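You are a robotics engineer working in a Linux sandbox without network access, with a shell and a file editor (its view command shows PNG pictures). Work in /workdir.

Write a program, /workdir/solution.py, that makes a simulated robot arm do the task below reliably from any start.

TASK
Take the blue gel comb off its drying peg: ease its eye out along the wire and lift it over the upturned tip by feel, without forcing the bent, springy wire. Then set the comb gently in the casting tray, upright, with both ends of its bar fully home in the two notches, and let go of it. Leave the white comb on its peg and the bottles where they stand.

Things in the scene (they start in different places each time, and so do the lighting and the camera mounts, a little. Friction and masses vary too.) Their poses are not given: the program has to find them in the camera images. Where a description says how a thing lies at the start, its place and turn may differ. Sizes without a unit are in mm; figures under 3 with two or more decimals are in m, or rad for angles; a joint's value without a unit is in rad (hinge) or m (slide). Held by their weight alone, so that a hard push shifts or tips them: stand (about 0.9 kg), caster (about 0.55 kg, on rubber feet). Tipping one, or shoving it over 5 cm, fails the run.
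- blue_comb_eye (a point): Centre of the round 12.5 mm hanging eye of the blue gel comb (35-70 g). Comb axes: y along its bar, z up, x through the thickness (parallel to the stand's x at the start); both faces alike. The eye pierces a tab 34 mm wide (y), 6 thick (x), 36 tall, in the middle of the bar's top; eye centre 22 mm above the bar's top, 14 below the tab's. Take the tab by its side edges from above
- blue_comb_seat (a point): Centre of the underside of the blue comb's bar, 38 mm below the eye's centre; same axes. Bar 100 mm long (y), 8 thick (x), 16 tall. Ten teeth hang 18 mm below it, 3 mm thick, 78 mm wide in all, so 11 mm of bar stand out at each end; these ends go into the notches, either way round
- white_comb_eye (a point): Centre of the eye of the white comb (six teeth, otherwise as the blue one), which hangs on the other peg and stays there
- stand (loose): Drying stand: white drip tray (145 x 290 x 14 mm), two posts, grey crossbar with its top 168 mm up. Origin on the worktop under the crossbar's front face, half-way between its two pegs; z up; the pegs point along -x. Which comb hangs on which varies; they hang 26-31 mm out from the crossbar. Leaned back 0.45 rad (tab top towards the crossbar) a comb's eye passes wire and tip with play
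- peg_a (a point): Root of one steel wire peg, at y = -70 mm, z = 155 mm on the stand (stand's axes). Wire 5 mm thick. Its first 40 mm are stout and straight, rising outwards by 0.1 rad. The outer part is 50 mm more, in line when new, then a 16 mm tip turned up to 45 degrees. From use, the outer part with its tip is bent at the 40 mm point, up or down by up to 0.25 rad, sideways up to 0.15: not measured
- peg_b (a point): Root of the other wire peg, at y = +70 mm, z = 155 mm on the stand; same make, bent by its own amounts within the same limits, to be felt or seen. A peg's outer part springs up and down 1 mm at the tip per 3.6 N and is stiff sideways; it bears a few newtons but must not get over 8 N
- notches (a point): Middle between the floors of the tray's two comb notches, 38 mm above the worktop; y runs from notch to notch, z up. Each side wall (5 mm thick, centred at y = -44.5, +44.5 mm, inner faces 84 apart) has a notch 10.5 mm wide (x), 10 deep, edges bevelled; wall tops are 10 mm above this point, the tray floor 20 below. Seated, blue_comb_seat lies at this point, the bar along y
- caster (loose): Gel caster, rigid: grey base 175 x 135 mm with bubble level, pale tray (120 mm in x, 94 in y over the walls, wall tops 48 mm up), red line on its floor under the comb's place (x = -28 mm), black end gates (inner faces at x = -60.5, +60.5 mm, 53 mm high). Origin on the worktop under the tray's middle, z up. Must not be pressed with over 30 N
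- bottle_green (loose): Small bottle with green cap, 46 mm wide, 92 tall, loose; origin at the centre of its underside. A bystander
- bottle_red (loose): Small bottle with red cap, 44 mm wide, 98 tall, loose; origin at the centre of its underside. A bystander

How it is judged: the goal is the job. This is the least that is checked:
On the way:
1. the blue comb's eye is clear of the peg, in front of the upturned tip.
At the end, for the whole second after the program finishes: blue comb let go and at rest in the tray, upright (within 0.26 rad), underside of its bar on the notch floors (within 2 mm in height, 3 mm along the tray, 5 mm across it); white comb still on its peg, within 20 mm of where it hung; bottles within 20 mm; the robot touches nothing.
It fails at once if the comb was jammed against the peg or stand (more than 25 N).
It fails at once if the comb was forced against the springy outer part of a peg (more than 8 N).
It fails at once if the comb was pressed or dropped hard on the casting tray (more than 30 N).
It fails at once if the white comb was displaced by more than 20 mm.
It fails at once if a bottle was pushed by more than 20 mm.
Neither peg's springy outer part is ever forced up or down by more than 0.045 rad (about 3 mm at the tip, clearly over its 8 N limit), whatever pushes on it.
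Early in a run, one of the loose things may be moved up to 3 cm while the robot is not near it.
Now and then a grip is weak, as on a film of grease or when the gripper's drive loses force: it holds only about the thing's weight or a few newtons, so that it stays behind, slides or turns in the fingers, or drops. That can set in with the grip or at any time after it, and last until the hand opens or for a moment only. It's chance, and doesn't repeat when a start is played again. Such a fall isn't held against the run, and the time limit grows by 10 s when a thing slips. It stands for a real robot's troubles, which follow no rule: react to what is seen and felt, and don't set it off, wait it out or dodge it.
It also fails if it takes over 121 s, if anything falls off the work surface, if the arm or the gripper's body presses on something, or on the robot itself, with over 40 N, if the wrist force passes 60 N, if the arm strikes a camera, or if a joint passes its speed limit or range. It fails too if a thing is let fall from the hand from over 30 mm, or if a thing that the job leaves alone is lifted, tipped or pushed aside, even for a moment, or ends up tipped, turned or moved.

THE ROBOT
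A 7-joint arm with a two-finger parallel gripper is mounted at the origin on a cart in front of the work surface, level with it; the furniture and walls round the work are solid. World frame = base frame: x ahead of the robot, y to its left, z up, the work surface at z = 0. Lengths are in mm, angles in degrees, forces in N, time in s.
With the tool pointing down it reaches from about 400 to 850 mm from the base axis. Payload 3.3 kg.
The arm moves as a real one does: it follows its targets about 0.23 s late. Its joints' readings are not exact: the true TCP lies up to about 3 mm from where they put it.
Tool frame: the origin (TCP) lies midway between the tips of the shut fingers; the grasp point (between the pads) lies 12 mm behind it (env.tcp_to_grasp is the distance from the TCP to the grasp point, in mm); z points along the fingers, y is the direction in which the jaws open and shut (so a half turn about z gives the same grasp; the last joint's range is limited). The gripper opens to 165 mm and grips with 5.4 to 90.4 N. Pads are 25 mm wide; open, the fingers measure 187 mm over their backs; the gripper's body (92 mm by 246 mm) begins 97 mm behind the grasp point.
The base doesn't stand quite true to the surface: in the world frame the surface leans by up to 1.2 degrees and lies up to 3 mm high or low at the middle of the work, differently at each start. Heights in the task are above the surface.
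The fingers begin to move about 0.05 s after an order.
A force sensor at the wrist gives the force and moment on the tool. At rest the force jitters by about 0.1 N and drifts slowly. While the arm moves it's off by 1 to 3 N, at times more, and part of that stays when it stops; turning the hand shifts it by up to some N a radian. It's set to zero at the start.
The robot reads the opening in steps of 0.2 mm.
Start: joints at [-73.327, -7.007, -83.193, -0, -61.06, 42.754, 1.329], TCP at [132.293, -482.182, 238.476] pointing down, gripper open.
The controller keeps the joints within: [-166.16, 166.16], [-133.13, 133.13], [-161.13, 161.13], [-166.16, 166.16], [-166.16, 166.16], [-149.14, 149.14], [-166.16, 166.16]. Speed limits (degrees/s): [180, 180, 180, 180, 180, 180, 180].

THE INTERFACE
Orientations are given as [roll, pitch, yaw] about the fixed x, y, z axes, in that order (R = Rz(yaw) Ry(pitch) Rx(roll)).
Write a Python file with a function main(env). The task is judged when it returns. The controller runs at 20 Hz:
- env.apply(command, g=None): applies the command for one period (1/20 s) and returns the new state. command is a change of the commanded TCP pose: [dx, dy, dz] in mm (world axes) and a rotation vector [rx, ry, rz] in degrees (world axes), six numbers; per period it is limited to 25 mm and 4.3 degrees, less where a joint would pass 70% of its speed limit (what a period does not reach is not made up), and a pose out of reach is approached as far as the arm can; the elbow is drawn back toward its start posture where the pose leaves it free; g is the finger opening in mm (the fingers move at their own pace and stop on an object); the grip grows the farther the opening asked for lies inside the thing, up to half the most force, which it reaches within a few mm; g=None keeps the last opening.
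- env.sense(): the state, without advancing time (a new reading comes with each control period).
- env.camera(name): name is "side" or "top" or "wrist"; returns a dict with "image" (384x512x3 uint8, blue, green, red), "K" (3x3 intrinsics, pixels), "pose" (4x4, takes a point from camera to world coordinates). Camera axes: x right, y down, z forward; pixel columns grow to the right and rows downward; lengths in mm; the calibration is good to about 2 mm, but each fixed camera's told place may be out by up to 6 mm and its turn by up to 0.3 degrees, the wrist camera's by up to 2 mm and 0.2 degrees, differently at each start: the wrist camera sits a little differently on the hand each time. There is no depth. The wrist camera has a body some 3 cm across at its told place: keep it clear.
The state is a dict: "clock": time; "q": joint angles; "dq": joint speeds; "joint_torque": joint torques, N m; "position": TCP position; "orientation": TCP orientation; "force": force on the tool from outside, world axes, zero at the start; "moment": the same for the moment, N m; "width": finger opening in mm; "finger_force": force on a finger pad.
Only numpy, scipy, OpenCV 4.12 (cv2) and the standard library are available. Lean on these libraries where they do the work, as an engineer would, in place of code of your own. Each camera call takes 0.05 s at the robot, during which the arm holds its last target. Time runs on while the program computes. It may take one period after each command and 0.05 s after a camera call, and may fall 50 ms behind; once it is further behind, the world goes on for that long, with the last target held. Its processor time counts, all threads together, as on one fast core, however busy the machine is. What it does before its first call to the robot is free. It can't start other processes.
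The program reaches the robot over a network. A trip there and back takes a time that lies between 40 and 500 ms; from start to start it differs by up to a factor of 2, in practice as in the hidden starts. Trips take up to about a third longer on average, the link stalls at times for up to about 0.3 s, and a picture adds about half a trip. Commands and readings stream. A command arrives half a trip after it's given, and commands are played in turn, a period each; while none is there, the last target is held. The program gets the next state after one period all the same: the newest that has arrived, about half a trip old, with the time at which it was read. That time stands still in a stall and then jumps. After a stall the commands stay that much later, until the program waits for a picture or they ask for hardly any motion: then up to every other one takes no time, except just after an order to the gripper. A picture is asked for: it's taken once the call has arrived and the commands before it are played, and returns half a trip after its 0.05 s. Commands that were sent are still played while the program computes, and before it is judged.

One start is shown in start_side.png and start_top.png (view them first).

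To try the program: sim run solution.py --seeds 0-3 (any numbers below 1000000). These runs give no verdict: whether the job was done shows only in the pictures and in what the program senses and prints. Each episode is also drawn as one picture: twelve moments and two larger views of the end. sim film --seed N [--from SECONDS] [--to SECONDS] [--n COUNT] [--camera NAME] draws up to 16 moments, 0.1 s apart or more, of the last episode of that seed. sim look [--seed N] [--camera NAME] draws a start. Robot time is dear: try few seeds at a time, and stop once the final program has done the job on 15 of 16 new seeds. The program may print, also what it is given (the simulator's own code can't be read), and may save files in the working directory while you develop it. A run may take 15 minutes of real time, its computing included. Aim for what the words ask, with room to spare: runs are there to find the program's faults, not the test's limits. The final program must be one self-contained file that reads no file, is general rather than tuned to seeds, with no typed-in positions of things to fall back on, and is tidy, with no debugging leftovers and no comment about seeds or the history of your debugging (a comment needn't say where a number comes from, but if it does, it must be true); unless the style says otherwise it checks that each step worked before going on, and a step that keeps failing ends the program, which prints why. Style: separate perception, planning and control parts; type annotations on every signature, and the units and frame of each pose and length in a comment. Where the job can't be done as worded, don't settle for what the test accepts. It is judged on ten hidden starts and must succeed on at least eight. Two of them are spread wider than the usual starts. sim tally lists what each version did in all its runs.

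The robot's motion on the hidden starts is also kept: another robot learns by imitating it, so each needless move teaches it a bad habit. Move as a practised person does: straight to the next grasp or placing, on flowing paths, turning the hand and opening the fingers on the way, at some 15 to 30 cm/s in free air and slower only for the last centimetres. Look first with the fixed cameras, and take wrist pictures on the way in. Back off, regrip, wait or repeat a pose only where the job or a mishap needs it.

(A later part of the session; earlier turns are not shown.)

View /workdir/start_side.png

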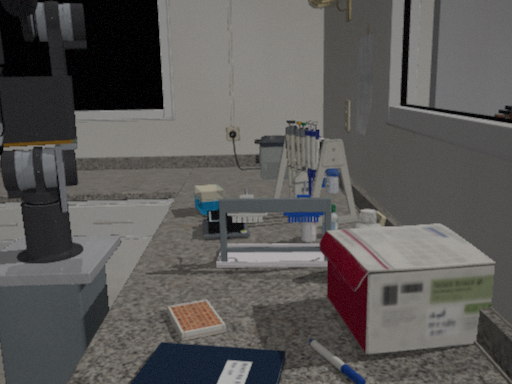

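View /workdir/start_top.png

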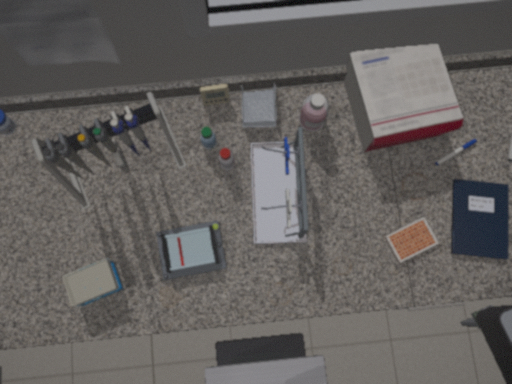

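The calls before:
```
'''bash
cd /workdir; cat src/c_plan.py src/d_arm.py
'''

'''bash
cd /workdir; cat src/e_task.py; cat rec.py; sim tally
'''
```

```text
# ----------------------------------------------------------------------------------------------
# Planning
# ----------------------------------------------------------------------------------------------

PERIOD = 0.05              # s
FREE_SPEED = 260.0         # mm/s
ACCELERATION = 600.0       # mm/s^2
LEAVING_SPEED = 45.0       # mm/s at which the comb leaves the wire
TURN_RADIUS = 200.0        # mm of travel that one radian of turning counts as
FARTHEST = 820.0           # mm from the base axis that the TCP is sent
LAST_JOINT_RANGE = np.radians(158.0)
WRIST = (0.0, 0.0, -375.0)   # where the arm's last two axes meet; tool frame, mm
GRIP = pose_of((0.0, 0.0, -14.0), roll=np.pi)   # comb frame in the tool frame when held as meant
HALF_TURN = pose_of((0.0, 0.0, 0.0), yaw=np.pi)
HAND_DOWN = pose_of((0.0, 0.0, 0.0), roll=np.pi)
CLEAR_STATION = sum(WIRE_LENGTHS) + 13.0        # mm along the wire where the eye is well clear


def tool_for(comb: Array, grip: Array = GRIP) -> Array:
    """Tool pose that puts the comb at a pose, given the comb's pose in the tool frame."""
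    return comb @ np.linalg.inv(grip)


def hand_over(thing: Array, offset: Sequence[float]) -> Array:
    """Tool pose pointing down, lined up with a thing, at an offset (its levelled axes, mm)."""
    return pose_of(thing[:3, 3], yaw=yaw_of(thing)) @ pose_of(offset) @ HAND_DOWN


def wrist_bearing(tool: Array) -> float:
    """Direction (rad) in which the arm's wrist lies from its base, for a tool pose."""
    wrist = transform(tool, WRIST)
    return float(np.arctan2(wrist[1], wrist[0]))


def last_joint(tool: Array) -> float:
    """About the angle (rad) of the arm's last joint for a tool pose that points roughly down."""
    return wrapped(wrist_bearing(tool) - yaw_of(tool))


def swung_into_range(thing: Array, offset: Sequence[float]) -> Array:
    """As hand_over, but swung round the thing as far as the arm's last joint needs."""
    for turned in headings(thing, np.arange(0.0, -0.8, -0.03)):
        tool = hand_over(turned, offset)
        if -LAST_JOINT_RANGE < last_joint(tool) < np.pi / 2:
            return tool
    raise StepFailed("the stand is turned too far for the hand to look at it")


def survey_pose(comb: Array, middle: float, second: bool) -> Array:
    """Tool pose for the first or second wrist picture of the hanging comb. The two look at the wire
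    from opposite sides, each with the plain drip tray behind it; `middle` is the y (comb frame, mm)
    of the stand's middle."""
    if not second:
        return swung_into_range(comb, (38.0, -130.0 if middle > 0 else -70.0, 120.0))
    room = FARTHEST - np.linalg.norm(comb[:2, 3])
    return swung_into_range(comb, (24.0, np.clip(room, 45.0, 55.0 if middle > 0 else 78.0), 42.0))


def tray_view_pose(notches: Array) -> Array:
    """Tool pose, short of the notches, from which the wrist camera looks straight down on them."""
    return hand_over(notches, (66.0, 0.0, 87.0))


def smoothstep(share: Array) -> Array:
    """Smooth rise from 0 to 1 as the share goes from 0 to 1."""
    share = np.clip(share, 0.0, 1.0)
    return share * share * (3.0 - 2.0 * share)


def flowing_path(start: Array, end: Array, via: Sequence[Array] = (), arrive: float = FREE_SPEED,
                 depart: float = 0.0, turn: Array | None = None, turned_by: float = 1.0) -> list[Array]:
    """Tool poses, one per period, along a Bezier curve drawn towards the via points (world, mm).
    It starts at `depart` and makes the last 12 mm at `arrive` (mm/s). The hand makes `turn`
    (rotation vector, rad; by default the shortest) within the first `turned_by` share of the way."""
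    turn = turn_between(start, end) if turn is None else turn
    controls = np.array([start[:3, 3], *via, end[:3, 3]])
    shares = np.linspace(0.0, 1.0, 300)
    places = BPoly(controls[:, None, :], [0.0, 1.0])(shares)
    steps = np.linalg.norm(np.diff(places, axis=0), axis=1) + 1e-6
    covered = np.r_[0.0, np.cumsum(steps)]
    turned = np.minimum(covered / covered[-1] / turned_by, 1.0)
    turned = turned if turned_by == 1.0 else smoothstep(turned)
    steps = np.maximum(steps, np.diff(turned) * np.linalg.norm(turn) * TURN_RADIUS)
    done = np.r_[0.0, np.cumsum(steps)]
    left = done[-1] - done
    speed = np.minimum.reduce([np.full(len(done), FREE_SPEED),
                               np.sqrt(depart ** 2 + 2.0 * ACCELERATION * done),
                               np.sqrt(2.0 * ACCELERATION * left),
                               np.sqrt(arrive ** 2 + ACCELERATION * np.maximum(left - 12.0, 0.0))])
    times = np.r_[0.0, np.cumsum(2.0 * steps / (speed[1:] + speed[:-1]))]
    ticks = np.linspace(0.0, times[-1], int(times[-1] / PERIOD) + 2)[1:]
    poses = np.tile(np.eye(4), (len(ticks), 1, 1))
    poses[:, :3, 3] = np.transpose([np.interp(ticks, times, axis) for axis in places.T])
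    poses[:, :3, :3] = (Rotation.from_rotvec(np.outer(np.interp(ticks, times, turned), turn)).as_matrix()
                        @ start[:3, :3])
    return list(poses)


def turn_within_range(start: Array, end: Array) -> Array:
    """Rotation vector (world axes, rad) between two tool poses that point roughly down, going the
    way round that keeps the last joint within its range."""
    swing = UP * (last_joint(start) - last_joint(end) + wrist_bearing(end) - wrist_bearing(start))
    return swing + turn_between(small_pose(np.r_[0.0, 0.0, 0.0, swing]) @ start, end)


@dataclass
class WirePath:
    """The comb's way off its peg, as a function of the station (mm from the wire's root)."""
    first: float          # station where it hangs, mm
    curve: CubicSpline    # station -> eye (world, mm) and roll, pitch, yaw (rad)

    def pose(self, station: float) -> Array:
        """The comb's pose at a station."""
        values = self.curve(station)
        return pose_of(values[:3], *values[3:])

    def speed(self, station: float) -> float:
        """Pace (mm/s): easing off the rest, slowest round the knee, quickening once past the end."""
        knee, end = sum(WIRE_LENGTHS[:2]), sum(WIRE_LENGTHS)
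        pace = np.interp(station, [knee - 14.0, knee - 5.0, end - 2.0, end + 6.0, CLEAR_STATION],
                         [22.0, 10.0, 13.0, 22.0, LEAVING_SPEED])
        return float(min(pace, 4.0 + 2.0 * (station - self.first)))


def plan_wire_path(peg: Peg, comb: Array) -> WirePath:
    """Lift the eye until the wire runs through its middle and keep it there, leaning the comb back
    so that at the knee it stands midway between the outer part and the tip."""
    first = peg.nearest(transform(comb, [0.0, 0.0, EYE_PLAY]))[0]
    stations = np.arange(first - 10.0, CLEAR_STATION + 10.0, 0.5)
    eyes = gaussian_filter1d(along_wire(peg.points(), stations)[0], 3.0, axis=0, mode="nearest")
    at_rest = np.array([np.interp(first, stations, axis) for axis in eyes.T])
    lifted = 1.0 - np.clip(1.0 - (stations - first) / 6.0, 0.0, 1.0) ** 2
    eyes += np.outer(1.0 - lifted, comb[:3, 3] - at_rest)
    # The arm's joints stick for a moment as the way turns upwards, so aim a little high there.
    knee = sum(WIRE_LENGTHS[:2])
    eyes[:, 2] += 0.8 * smoothstep((stations - knee + 14.0) / 12.0) * lifted

    roll, pitch, yaw = Rotation.from_matrix(comb[:3, :3]).as_euler("xyz")
    lean = peg.bend_up + (WIRE_RISE + TIP_RISE) / 2
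    spare = LAST_JOINT_RANGE + last_joint(tool_for(pose_of(eyes[-1], roll, lean, yaw)))
    swing = min(wrapped(yaw_of(peg.pose) - peg.bend_side - yaw), max(spare, -0.1))
    begin = max(first, WIRE_LENGTHS[0] - 4.0)
    leaning = smoothstep((stations - begin) / max(knee - begin, 8.0))
    swinging = smoothstep((stations - begin) / 30.0)
    angles = np.c_[np.full(len(stations), roll), pitch + (lean - pitch) * leaning, yaw + swing * swinging]
    return WirePath(first, CubicSpline(stations, np.c_[eyes, angles]))


def grasp_path(start: Array, target: Array, back: float) -> list[Array]:
    """Way to a grasp that ends along the fingers' direction, from about `back` mm away."""
    via = [transform(target, [0.0, 0.0, -distance]) for distance in (back, 0.9 * back)]
    return flowing_path(start, target, via, arrive=35.0, turned_by=0.7)


# Boxes round the hand (tool frame, mm): body, camera with its plate, wrist.
HAND = (((-46.0, -123.0, -260.0), (46.0, 123.0, -100.0)), ((-92.0, -30.0, -230.0), (-40.0, 30.0, -120.0)),
        ((-60.0, -60.0, -450.0), (60.0, 60.0, -260.0)))
GAP = 18.0                         # mm by which the open fingers are wider than what they take
STEEPEST_GRIP = np.radians(62.0)   # most the hand may lean when it seats the comb
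SAFE_HEIGHT = 240.0                # mm; TCP height that clears the stand with the hand upright


@dataclass
class Scene:
    """What has been measured of the things that stay put."""
    first_top: View   # the top camera's picture at the start
    hung: Array       # comb frame -> world as it first hung, mm
    peg: Peg
    middle: float     # y of the stand's middle in the peg frame, mm
    notches: Array    # notch frame -> world, mm

    def obstacles(self) -> Array:
        """Points (world, mm) spread over the stand, the white comb and the caster."""
        def filled(pose: Array, boxes: Sequence[Any]) -> Array:
            grids = [np.meshgrid(*[np.linspace(low, high, int((high - low) / 12.0) + 2)
                                   for low, high in zip(*box)]) for box in boxes]
            return transform(pose, np.vstack([np.reshape(grid, (3, -1)).T for grid in grids]))

        other = self.middle
        stand = [((0, -135, -25), (14, 135, 13)), ((-118, -145, -150), (-115, 145, -141)),
                 ((-36, other - 50, -60), (-20, other + 50, 14))]
        for side in (-1, 1):
            stand += [((-40, side * 128 - 7, -150), (14, side * 128 + 7, -60)),
                      ((0, side * 128 - 7, -60), (14, side * 128 + 7, 0)),
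                      ((-118, side * 143 - 2, -150), (27, side * 143 + 2, -141)),
                      ((-105, side * 70 - 10, -8), (0, side * 70 + 10, 35))]
        caster = [((-60, -68, -38), (116, 68, -24)), ((-44, -52, -24), (-33, 52, 15)),
                  ((89, -52, -24), (100, 52, 15)), ((-33, -47, -24), (89, -42, 10)),
                  ((-33, 42, -24), (89, 47, 10))]
        half_turn = np.pi if np.cos(yaw_of(self.notches) - yaw_of(self.hung)) < 0 else 0.0
        return np.vstack([filled(self.peg.pose @ pose_of((0.0, self.middle, 0.0)), stand),
                          filled(self.notches @ pose_of((0.0, 0.0, 0.0), yaw=half_turn), caster)])


def clearance(poses: Sequence[Array], obstacles: Array, span: float = TAB_WIDTH) -> float:
    """Least distance (mm) between the obstacle points and the hand, opened round `span` mm, at any
    of the tool poses."""
    backs = (span + GAP) / 2 + 11.0
    boxes = (*HAND, ((-12.5, -backs, -109.0), (12.5, backs, 0.0)))
    local = np.vstack([transform(np.linalg.inv(pose), obstacles) for pose in poses])
    return min(float(np.linalg.norm(local - np.clip(local, *box), axis=1).min()) for box in boxes)


def upright_over(tool: Array) -> Array:
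    """Tool pose at the safe height over the body of a leaning hand, pointing down, same heading."""
    place = (*transform(tool, [0.0, 0.0, -120.0])[:2], SAFE_HEIGHT)
    return pose_of(place, pitch=np.pi, yaw=yaw_of(tool))


def grips_on(comb: Array) -> Iterator[Array]:
    """Ways to hold a loose comb (comb frame in the tool frame, mm): first by the tab's edges, with
    the least lean at the tray first, then from the tab's top to the teeth's ends."""
    if comb[2, 2] > 0.75:
        yield GRIP
        return
    upper = np.sign(comb[2, 0])   # the side of the comb's x that faces up
    flat = pose_of((0.0, 0.0, 0.0), pitch=upper * np.pi / 2)
    holds = [(-2.0, 0.0, upper * tilt) for tilt in (-45, -55, -35, -28, -15, 0, 15, 30, 45)]
    holds += [(-21.0, np.pi / 2, tilt) for tilt in (0, 20, -20, 35, -35, 45, -45)]
    for middle, turn, tilt in holds:
        tool = flat @ pose_of((0.0, 0.0, 0.0), pitch=np.radians(tilt), yaw=turn) @ HAND_DOWN
        # The pads' leading corner stops just short of the tab's lower face.
        corner = tool[:3, 0] * 11.0 * np.clip(-4.0 * upper * tool[0, 0], -1.0, 1.0)
        tool[:3, 3] = np.array([-2.4 * upper, 0.0, middle]) - corner
        if (comb @ tool)[2, 2] < -0.68:
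            yield np.linalg.inv(tool)


def span_of(grip: Array) -> float:
    """Width (mm) of the comb between the fingers."""
    return TAB_WIDTH if abs(grip[1, 1]) > 0.7 else TAB[1][2] - TEETH[0][2]


def lean_of(grip: Array) -> float:
    """Angle (rad) between the fingers and the comb's downward direction."""
    return float(np.arccos(np.clip(-grip[2, 2], -1.0, 1.0)))


def in_range(tool: Array) -> bool:
    """Whether a low, leaning tool pose suits the joints, and does not lean far away from the robot,
    where the bottles and other things stand unmeasured."""
    wrist = np.linalg.norm(transform(tool, WRIST)[:2])
    return bool(230.0 < wrist < 740.0 and abs(last_joint(tool)) < LAST_JOINT_RANGE - 0.15)


def plan_pick(comb: Array, obstacles: Array) -> Array | None:
    """Tool pose that takes a loose comb without touching anything, if there is one."""
    for grip in grips_on(comb):
        ways = [tool_for(comb, grip) @ half_turn for half_turn in (np.eye(4), HALF_TURN)]
        for tool in sorted(ways, key=lambda way: abs(last_joint(way))):
            if in_range(tool) and clearance([tool], obstacles, span_of(grip)) > 2.0 and clearance(
                    grasp_path(upright_over(tool), tool, 110.0)[::3], obstacles, span_of(grip)) > 2.0:
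                return tool
    return None


def plan_lay_down(comb: Array, grip: Array, scene: Scene) -> Array | None:
    """Pose for a flat comb on free worktop between stand and caster, turned so that it can be
    taken with the hand leaning over its tab. It was picked up from `comb` with `grip`."""
    obstacles, face = scene.obstacles(), np.sign(comb[2, 0])
    between = (transform(scene.peg.pose, [-118.0, scene.middle, 0.0]) + scene.notches[:3, 3]) / 2
    height = (scene.hung[2, 3] - EYE_HEIGHT + scene.notches[2, 3] - NOTCH_HEIGHT) / 2 + 4.0
    places = [np.array([between[0] + x, between[1] + y, height])
              for x in np.arange(-160.0, 101.0, 20.0) for y in np.arange(-100.0, 61.0, 20.0)]
    places = [place for place in places if place[0] > 400.0 and np.linalg.norm(place[:2]) < 620.0]
    place = max(places, key=lambda place: np.linalg.norm(obstacles - place, axis=1).min())
    options = headings(pose_of(place, pitch=-face * np.pi / 2), np.arange(12) * np.pi / 6)

    def worth(pose: Array) -> float:
        setting, taking = tool_for(pose, grip), plan_pick(pose, obstacles)
        if taking is None or lean_of(np.linalg.inv(taking) @ pose) > STEEPEST_GRIP or not in_range(setting):
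            return 0.0
        room = min(clearance([setting, taking], obstacles, span_of(grip)), 25.0)
        return room * np.cos(lean_of(np.linalg.inv(taking) @ pose))

    best = max((pose @ pose_of((0.0, 0.0, 21.0)) for pose in options), key=worth)
    return best if worth(best) > 1.5 else None


def roomier_way_round(scene: Scene, grip: Array) -> Array:
    """The notch pose turned so that a leaning hand leans towards the stand if there is room for
    it, and away otherwise."""
    ways = headings(scene.notches, (0.0, np.pi))
    if lean_of(grip) < 0.3:
        return ways[0]
    tools = [tool_for(way @ pose_of((0.0, 0.0, SEAT_BELOW_EYE)), grip) for way in ways]
    towards = int(np.argmin([tool[:3, 2] @ scene.peg.pose[:3, 0] for tool in tools]))
    obstacles = scene.obstacles()
    raised = [shifted(tools[towards], UP * height) for height in (0.0, 30.0, 60.0)]
    return ways[towards if clearance(raised, obstacles[obstacles[:, 2] > 70.0]) > 20.0 else 1 - towards]


# ----------------------------------------------------------------------------------------------
# Control
# ----------------------------------------------------------------------------------------------

SQUEEZE = 4.0              # mm inside the comb's width that give a full grip
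FIRM = 30.0                # N on a pad that count as a firm grip
TOUCH = 1.8                # N that count as bearing on something
HOME = 4.5                 # mm above the expected seat within which a touch is the notch floor
COMB_WEIGHT = 0.5          # N


class CombLost(Exception):
    """The comb is no longer held where it should be; the message says what happened."""


class Arm:
    """Streams tool poses to the robot and keeps its readings."""

    def __init__(self, env: Any) -> None:
        self.env = env
        self.state: dict[str, Any] = env.sense()
        self.twist = 0.0                     # rad; the hand's turn about z beyond its reading
        self.pose = self.reading()           # commanded tool pose, world, mm
        self.opening = float(self.state["width"])   # commanded, mm
        self.moved = False                   # whether it was commanded since the last picture
        self.span = TAB_WIDTH                # mm; the comb's width where it was last gripped
        self.holding = False                 # whether the comb should be between the fingers
        self.mount: Array | None = None      # wrist camera's true frame in its told frame, mm
        self.first_turn = self.pose[:3, :3].copy()
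        self.sensor_bias = np.zeros(3)       # N, tool axes; turns with the hand
        self.zero = np.zeros(3)              # N, world axes

    def reading(self) -> Array:
        """The tool's pose by the latest reading; world, mm."""
        pose = pose_of(self.state["position"], *np.radians(self.state["orientation"]))
        return pose @ pose_of((0.0, 0.0, 0.0), yaw=self.twist)

    def force(self) -> Array:
        """Force on the tool since the last tare; world axes, N."""
        turned = self.reading()[:3, :3] - self.first_turn
        return np.asarray(self.state["force"]) - turned @ self.sensor_bias - self.zero

    def step(self, pose: Array, opening: float | None = None) -> None:
        """Command a tool pose and a finger opening (mm) for one period."""
        command = np.r_[pose[:3, 3] - self.pose[:3, 3], np.degrees(turn_between(self.pose, pose))]
        order = None if opening is None or opening == self.opening else float(opening)
        self.state, self.moved = self.env.apply(command, order), True
        self.pose, self.opening = pose, self.opening if order is None else order
        if self.holding and self.state["width"] < self.span - 2.0:
            self.holding = False
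            raise CombLost("the comb slipped out of the fingers")

    def follow(self, path: Sequence[Array], opening: float | None = None) -> None:
        """Play a path, bringing the fingers to an opening (mm) during its first half."""
        before = self.opening
        for count, pose in enumerate(path, 1):
            share = min(2.0 * count / len(path), 1.0)
            self.step(pose, None if opening is None else before + (opening - before) * share)

    def travel(self, target: Array, opening: float | None = None) -> None:
        """Go straight to a tool pose, the hand pointing down and turning the way its joint allows."""
        self.follow(flowing_path(self.pose, target, turn=turn_within_range(self.pose, target)), opening)

    def withdraw(self, target: Array, back: float = 55.0) -> None:
        """Back out along the fingers' direction, by about `back` mm, and go on to a tool pose."""
        via = [transform(self.pose, [0.0, 0.0, -distance]) for distance in (0.9 * back, back)]
        self.follow(flowing_path(self.pose, target, via))

    def lag(self) -> float:
        """Distance (mm) by which the latest reading is behind the commanded pose."""
        return float(np.linalg.norm(self.pose[:3, 3] - self.state["position"]))

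    def synchronise(self) -> None:
        """After a picture, when all commands have been played: once the arm stands, take its
        reading as the commanded pose."""
        for _ in range(60):
            before = self.state
            self.step(self.pose)
            elapsed = self.state["clock"] - before["clock"]
            moved = np.linalg.norm(np.subtract(self.state["position"], before["position"]))
            if elapsed > 0 and moved < 1.5 * elapsed and self.lag() < 8.0:
                self.pose = self.reading()
                return
        raise StepFailed("the arm does not reach the pose it was sent to")

    def tare(self) -> None:
        """Zero the force. With the hand free, the reading also tells the sensor's own bias."""
        turned = self.reading()[:3, :3] - self.first_turn
        self.sensor_bias = np.linalg.solve(turned.T @ turned + 0.05 * np.eye(3),
                                           turned.T @ np.asarray(self.state["force"]))
        self.zero = self.zero + self.force()

    def correct_twist(self, change: float) -> None:
        """Take in a measured misreading (rad) of the hand's turn about its z."""
        self.twist += change
        self.pose = self.pose @ pose_of((0.0, 0.0, 0.0), yaw=change)

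    def look(self, name: str = "wrist") -> View:
        """Take a picture, first letting the arm run out its last move so that it is sharp."""
        for _ in range(6 if self.moved else 0):
            self.step(self.pose)
        shot, self.moved = self.env.camera(name), False
        self.state = self.env.sense()
        if name != "wrist":
            return fixed_view(shot)
        if self.mount is None:
            self.mount = measure_mount(shot)
        return wrist_view(shot, self.mount, float(self.state["width"])).twisted(self.twist)
```

```text
def survey_peg(arm: Arm, guess: Array, middle: float) -> tuple[Array, Peg]:
    """Measure the hanging comb (pose, world) and its peg from two wrist pictures on the way in.
    `middle` is the y (comb frame, mm) of the stand's middle."""
    doubts = 0
    for _ in range(5):
        aside = pose_of((0.0, 12.0 * doubts * np.sign(middle), 0.0))   # for another background
        arm.travel(survey_pose(guess @ aside, middle, second=False))
        first = arm.look()
        rough = locate_comb([first], guess, 60.0)
        print('DBG rough', eul(np.linalg.inv(guess) @ rough.pose), rough.support, rough.count)
        if not rough.sound():
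            guess = guess @ pose_of((30.0, 0.0, 0.0))   # most likely hidden by the hand's plate
            continue
        strayed = abs(transform(np.linalg.inv(guess), rough.pose[:3, 3])[1])
        guess = rough.pose
        if strayed > 25.0 or not shows_wire(first, guess):
            continue
        arm.travel(survey_pose(guess @ aside, middle, second=True))
        views = [first, arm.look()]
        fit = locate_comb(views, guess, 20.0, twist_spread=0.02)
        print('DBG fit', eul(fit.pose), fit.support, fit.count, np.degrees(fit.twist))
        if not fit.sound():
            continue
        arm.correct_twist(fit.twist)
        peg, support = measure_peg([view.twisted(fit.twist) for view in views], fit.pose)
        print(f"wire bent {peg.bend_up:+.2f} rad up, {peg.bend_side:+.2f} rad sideways; "
              f"{support:.0%} of it confirmed")
        if support > 0.45 - 0.1 * doubts:
            arm.synchronise()
            arm.tare()
            return fit.pose, peg
        doubts += 1
    raise StepFailed("the blue comb and its wire could not be measured with the wrist camera")


def grasp(arm: Arm, span: float, rise: float = 0.0) -> float:
    """Close the fingers on a part of the comb `span` mm wide. The hand is sent up by `rise` mm
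    meanwhile, so that it does not bear down on the comb. Returns the TCP's height (world, mm) at
    the moment of gripping."""
    arm.span, start = span, arm.pose
    for _ in range(3):
        idle, open_at = [], np.inf   # forces (N) and the last time (s) with the fingers still open
        for count in range(80):
            arm.step(shifted(start, UP * rise * min(count / 12, 1.0)),
                     max(arm.opening - 1.5, span - SQUEEZE))
            if arm.state["width"] > span + 1.5:
                idle.append(arm.force())
                open_at = arm.state["clock"]
            elif arm.state["width"] < span - 2.0:
                raise CombLost("the fingers closed on nothing")
            elif idle and arm.state["finger_force"] > FIRM:
                arm.zero = arm.zero + np.median(idle[-5:], axis=0) - COMB_WEIGHT * UP
                arm.holding = True
                return float(arm.state["position"][2])
            elif arm.state["clock"] > open_at + 0.7:
                break
        else:
            raise CombLost("the fingers closed on something other than the comb")
        print("the grip stays weak; gripping again")
        release(arm)
    raise StepFailed("the fingers do not get a firm grip on the comb")


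def release(arm: Arm) -> None:
    """Open the fingers gently where they are."""
    arm.holding = False
    for opening in np.arange(arm.span + GAP, max(arm.opening, arm.span - 2.0), -2.5)[::-1]:
        arm.step(arm.pose, opening)


def draw_off(arm: Arm, path: WirePath, grip: Array) -> None:
    """Ease the eye along the wire and over its tip. Where the wire is felt, slow down and give way
    to it; the lag of the readings carries the eye on into the middle of its play. `grip` is the
    comb's pose in the tool frame."""
    knee, end = sum(WIRE_LENGTHS[:2]), sum(WIRE_LENGTHS)
    start, station = arm.pose[:3, 3], path.first
    give, force = np.zeros(3), np.zeros(3)   # comb axes; mm, N
    blocked, weak = 0.0, 0.0                 # s
    hardest = 0.0                            # N, on the springy outer part
    while station < CLEAR_STATION:
        felt = arm.force() @ path.pose(station)[:3, :3]
        if np.linalg.norm(arm.state["position"] - start) < 3.0 and 0.0 < felt[2] < 12.0:
            felt[:] = 0.0   # the comb still rests on the wire, and the path lifts it off
        force += 0.5 * (felt - force)
        if station > WIRE_LENGTHS[0]:
            hardest = max(hardest, np.linalg.norm(force))
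        across = force * [0.0, 1.0, 1.0]
        give += unit(across) * np.interp(np.linalg.norm(across), [1.1, 2.2], [0.0, 2.5]) * PERIOD
        # Leaning shifts the sensor's zero mostly along the wire, so that part counts for less.
        pace = np.interp(np.linalg.norm(force * [0.5, 1.0, 1.0]), [1.5, 3.5], [1.0, 0.0])
        if station < end + 6.0:
            pace = min(pace, np.interp(arm.lag(), [11.0, 16.0], [1.0, 0.0]))
        station += pace * path.speed(station) * PERIOD
        arm.step(tool_for(path.pose(station) @ pose_of(give), grip))

        blocked = blocked + PERIOD if pace < 0.2 else 0.0
        weak = weak + PERIOD if arm.state["finger_force"] < FIRM / 2 else 0.0
        if (blocked > 4.0 and station < end - 5.0) or (weak > 0.1 and station < knee + 4.0):
            raise CombLost("the comb is caught or the grip is weak; leaving it on the wire")
        if blocked > 12.0 or np.linalg.norm(give) > 25.0:
            raise StepFailed("the comb's eye is caught on the wire's tip")
    print(f"comb drawn off the peg; most force felt {hardest:.1f} N")


def set_down(arm: Arm, target: Array, firm_from: float) -> float:
    """Bring the held comb down towards a tool pose until it bears; see feel_down."""
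    via = [target[:3, 3] + UP * height for height in (62.0, 50.0)]
    above = shifted(target, UP * (firm_from - 2.0))
    arm.follow(flowing_path(arm.pose, above, via, arrive=25.0, turned_by=0.7))
    return feel_down(arm, target, firm_from, -14.0)


def feel_down(arm: Arm, target: Array, firm_from: float, lowest: float) -> float:
    """From just above a tool pose, lower the hand until something bears it, giving way to sideways
    pushes such as the bevels'. Heights are in mm above that pose: the first touch may come at
    `firm_from`, and the hand goes no lower than `lowest`. Returns the height reached."""
    height, give, borne = arm.pose[2, 3] - target[2, 3], np.zeros(3), 0
    idle, force = np.zeros(3), np.zeros(3)   # world axes, N
    for _ in range(400):
        reached = arm.state["position"][2] - target[2, 3]
        if reached > firm_from + 1.0:
            idle += 0.15 * (np.clip(arm.force(), -2.0, 2.0) - idle)
        else:
            force += 0.5 * (arm.force() - idle - force)
        sideways = force * [1.0, 1.0, 0.0]
        give += unit(sideways) * np.clip(0.4 * (np.linalg.norm(sideways) - 0.8), 0.0, 1.5) * PERIOD
        # The command never leads the reading by more than the arm can give without a hard push.
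        lead = 0.6 if force[2] > TOUCH else np.interp(reached, [3.0, 7.0], [1.7, 3.5])
        speed = np.clip((min(reached, firm_from) - lead - height) / 0.15, -10.0, 12.0)
        height = max(height + speed * PERIOD, lowest)
        arm.step(shifted(target, give + UP * height))
        borne = borne + 1 if force[2] > TOUCH else 0
        if borne >= (3 if reached < HOME else 40) or reached < lowest + 0.7:
            break
    return reached


def seat_comb(arm: Arm, scene: Scene, grip: Array) -> None:
    """From the tray view pose, set the held comb in the notches, let go, and check that it is home.
    `grip` is the comb's pose in the tool frame."""
    tries = 0
    for _ in range(5):
        view = arm.look()
        found, grip = locate_notches(view, scene.notches), locate_held_comb(view, grip)
        print('DBG notch', eul(found.pose), found.support, found.count, eul(grip))
        if found.sound(60):
            scene.notches, tries = found.pose, tries + 1
            arm.synchronise()
            arm.tare()
            seated = scene.notches @ pose_of((0.0, 0.0, SEAT_BELOW_EYE))
            # After a slip the bar's height in the hand is uncertain; the last picture then decides.
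            as_meant = np.linalg.norm((grip - GRIP)[:3, 3]) < 4.0 and lean_of(grip) < 0.1
            height = set_down(arm, tool_for(seated, grip), NOTCH_DEPTH + (2.0 if as_meant else 10.0))
            if height < HOME or not as_meant or tries == 2:
                break
            print(f"the bar stopped {height:.1f} mm above the notch floors; lifting it to look again")
        else:
            scene.notches = found.pose if found.sound(15) else scene.notches @ pose_of((30.0, 0.0, 0.0))
        arm.follow(flowing_path(arm.pose, tray_view_pose(scene.notches), [arm.pose[:3, 3] + UP * 50.0] * 2))
    else:
        raise StepFailed("the tray's red line cannot be measured with the wrist camera")

    release(arm)
    arm.withdraw(tray_view_pose(scene.notches))
    fit = locate_comb([arm.look()], seated, 15.0)
    print('DBG final', eul(np.linalg.inv(seated) @ fit.pose), fit.support)
    if not (fit.sound() and is_seated(fit.pose, scene.notches)):
        raise CombLost("the comb is not home in the notches")


def is_seated(comb: Array, notches: Array) -> bool:
    """Whether a measured comb pose is that of a comb standing in both notches."""
    relative = np.linalg.inv(notches) @ comb
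    ends = transform(relative, [[0.0, y, -SEAT_BELOW_EYE] for y in (-44.5, 44.5)])
    return bool(np.abs(ends[:, 0]).max() < 3.0 and abs(ends[:, 1].mean()) < 4.5
                and ends[:, 2].max() < 4.5 and relative[2, 2] > np.cos(0.2))


def take_from_peg(arm: Arm, scene: Scene, comb: Array) -> Array:
    """Take the hanging comb off its peg and carry it to the tray view pose. Returns the grip."""
    tool = tool_for(comb)
    arm.follow(grasp_path(arm.pose, tool, 58.0), TAB_WIDTH + GAP)
    risen = grasp(arm, TAB_WIDTH, rise=2.0) - tool[2, 3]
    print('DBG risen', risen)
    grip = shifted(GRIP, np.array([0.0, 0.0, risen]))
    draw_off(arm, plan_wire_path(scene.peg, arm.pose @ grip), grip)
    target = tray_view_pose(scene.notches)
    via = [arm.pose[:3, 3] + scene.peg.pose[:3, :3] @ [-60.0, 0.0, 20.0], target[:3, 3] + UP * 45.0]
    arm.follow(flowing_path(arm.pose, target, via, depart=LEAVING_SPEED))
    return grip


def pick_up(arm: Arm, scene: Scene, comb: Array) -> Array:
    """Pick up a loose comb and carry it to the tray view pose. Returns the grip. If it can only be
    taken at an angle that is no good for seating it, lay it down the better way round instead."""
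    tool = plan_pick(comb, scene.obstacles())
    if tool is None:
        raise StepFailed("the comb lies where the hand cannot reach it")
    if tool[:3, 1] @ comb[:3, 1] > 0:
        comb = comb @ HALF_TURN
    grip = np.linalg.inv(tool) @ comb
    laid = plan_lay_down(comb, grip, scene) if lean_of(grip) > STEEPEST_GRIP else None
    if laid is None and lean_of(grip) > STEEPEST_GRIP:
        raise StepFailed("there is no room to turn the fallen comb for a better grip")
    print('DBG pick', eul(tool), eul(grip), laid is not None and eul(laid))
    arm.travel(upright_over(tool), span_of(grip) + GAP)
    arm.follow(grasp_path(arm.pose, tool, 110.0))
    if lean_of(grip) > 0.3:   # lying: the fingertips go right down to what it lies on
        height = feel_down(arm, tool, 2.0, -5.0)
        arm.step(shifted(tool, UP * (height + 0.5)))
        grip = np.linalg.inv(shifted(tool, UP * max(height, -2.5))) @ comb
    grasp(arm, span_of(grip))
    arm.follow(grasp_path(upright_over(tool), arm.pose, 110.0)[-2::-1])

    if laid is not None:
        target = tool_for(laid, grip)
        arm.travel(upright_over(target))
        height = set_down(arm, target, 8.0)
        arm.follow(flowing_path(arm.pose, shifted(target, UP * (height + 4.0))))   # room to open
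        raise CombLost("the comb was laid down for a better grip")
    scene.notches = roomier_way_round(scene, grip)
    target = tray_view_pose(scene.notches)
    arm.travel(shifted(target, UP * (SAFE_HEIGHT - target[2, 3])))
    arm.travel(target)
    return grip


def likely_places(arm: Arm, scene: Scene, lost_at: Array) -> Iterator[Array]:
    """Places (world, mm) to look for a comb that was lost at a place: there, if it may still be on
    the wire, and then wherever the top camera shows it once the arm is out of its way."""
    if scene.peg.nearest(lost_at)[1] < 25.0:
        yield lost_at
    for behind in (110.0, 200.0):
        arm.travel(swung_into_range(scene.hung, (behind, scene.middle, SAFE_HEIGHT + 20.0 - EYE_HEIGHT)))
        place = spot_lost_comb(arm.look("top"), scene.first_top, scene.hung[:3, 3], lost_at)
        if place is not None:
            yield place


def find_comb(arm: Arm, scene: Scene) -> Array:
    """Let go, back off, and measure the comb's pose (world) anew."""
    lost_at = arm.reading()[:3, 3]
    release(arm)
    arm.withdraw(upright_over(arm.pose), 90.0)
    scene.notches = max(headings(scene.notches, (0.0, np.pi)), key=lambda way: way[:3, 0] @ scene.hung[:3, 0])
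    for place in likely_places(arm, scene, lost_at):
        views, spot = [], pose_of((*place[:2], SAFE_HEIGHT), yaw=yaw_of(scene.hung))
        for side in (-55.0, 70.0):
            arm.travel(swung_into_range(spot, (85.0, side, 0.0)))
            views.append(arm.look())
        fit = locate_lost_comb(views, place)
        print('DBG lost', place, fit and (eul(fit.pose), fit.support, fit.count))
        if fit is not None and fit.sound():
            arm.synchronise()
            arm.tare()
            return fit.pose if fit.pose[:3, 1] @ scene.hung[:3, 1] > 0 else fit.pose @ HALF_TURN
    raise StepFailed("the comb cannot be found again")


def do_job(arm: Arm) -> None:
    """Find everything, then move the comb from peg to tray, taking it up again after a mishap."""
    top = arm.look("top")
    spotted = spot_hanging_comb(top)
    if spotted is None:
        raise StepFailed("the top camera shows no blue comb on the stand")
    guess, middle = spotted
    notches = spot_notches(top, yaw_of(guess))
    if notches is None:
        raise StepFailed("the top camera shows no casting tray")
    comb, peg = survey_peg(arm, guess, middle)
    scene = Scene(top, comb, peg, middle, notches)
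    for _ in range(5):
        try:
            hanging = peg.nearest(comb[:3, 3])[1] < 9.0
            seat_comb(arm, scene, (take_from_peg if hanging else pick_up)(arm, scene, comb))
            return
        except CombLost as mishap:
            print(mishap)
        comb = find_comb(arm, scene)
        if is_seated(comb, scene.notches):
            return
    raise StepFailed("the comb was lost too often")


def main(env: Any) -> None:
    """Do the job, or print why it cannot be done."""
    try:
        do_job(Arm(env))
        print("the comb is seated in the tray")
    except StepFailed as failure:
        print(f"stopped: {failure}")
import warnings;warnings.simplefilter('ignore')

import pickle as _pk,time as _tm
np.set_printoptions(precision=2,suppress=True,linewidth=170)
def eul(p): return np.r_[p[:3,3],Rotation.from_matrix(p[:3,:3]).as_euler('xyz',degrees=True)]
class Rec:
    def __init__(s,env): s.env=env;s.log=[];s.pics=[];s.tcp_to_grasp=env.tcp_to_grasp;s.cum=np.zeros(3);s.n=None;s.c0=None
    def sense(s): return s.env.sense()
    def apply(s,c,g=None):
        if g is not None: s.g=g
        if FAULT and s.n is None:
            st=s.env.sense()
            if st['finger_force']>30 and s.c0 is None: s.c0=s.cum.copy()
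            if s.c0 is not None and (np.linalg.norm(s.cum-s.c0)>FAULT[0] if FAULT[0]>0 else len(s.pics)>=4): s.n=FAULT[2];print('FAULT',st['clock'])
        if s.n is not None and s.n>=0:
            g=FAULT[1] if s.n>0 else s.g;s.n-=1
        st=s.env.apply(c,g);s.cum=s.cum+c[:3];s.log.append((s.cum,g,st));return st
    def camera(s,n):
        c=s.env.camera(n);c['name']=n;c['state']=s.env.sense();s.pics.append(c);return c
_main=main
def main(env):
    r=Rec(env)
    try: _main(r)
    finally:
        n='d/r_%d.pkl'%(_tm.time()*10%1e7);_pk.dump(dict(log=r.log,pics=r.pics),open(n,'wb'));print(n)
versions 1-8: 23 runs
version 9, dev.py: 6 runs, on seeds 30-35; peak wrist force 11 N, highest fall 0 mm, largest shift of a thing to be left alone 0 mm
version 10, dev.py: 2 runs, on seeds 31-32; peak wrist force 10 N, highest fall 0 mm, largest shift of a thing to be left alone 0 mm
version 11, dev.py: 1 runs, on seeds 33; peak wrist force 27 N, highest fall 102 mm, largest shift of a thing to be left alone 0 mm
version 12, dev.py: 1 runs, on seeds 33; peak wrist force 4 N, highest fall 102 mm, largest shift of a thing to be left alone 0 mm
version 13, dev.py: 1 runs, on seeds 34; peak wrist force 6 N, highest fall 119 mm, largest shift of a thing to be left alone 0 mm
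version 14, dev.py: 1 runs, on seeds 35; peak wrist force 8 N, highest fall 0 mm, largest shift of a thing to be left alone 0 mm
version 15, dev.py: 1 runs, on seeds 34; peak wrist force 7 N, highest fall 116 mm, largest shift of a thing to be left alone 0 mm
version 16, dev.py: 1 runs, on seeds 36; peak wrist force 9 N, highest fall 37 mm, largest shift of a thing to be left alone 0 mm
version 17, dev.py: 1 runs, on seeds 34; peak wrist force 31 N, highest fall 120 mm, largest shift of a thing to be left alone 0 mm
version 18, dev.py: 1 runs, on seeds 34; peak wrist force 11 N, highest fall 0 mm, largest shift of a thing to be left alone 0 mm
version 19, dev.py: 1 runs, on seeds 37; peak wrist force 2 N, highest fall 2 mm, largest shift of a thing to be left alone 0 mm
version 20, dev.py: 1 runs, on seeds 38; peak wrist force 9 N, highest fall 0 mm, largest shift of a thing to be left alone 0 mm
The program as it stands hasn't run.
```

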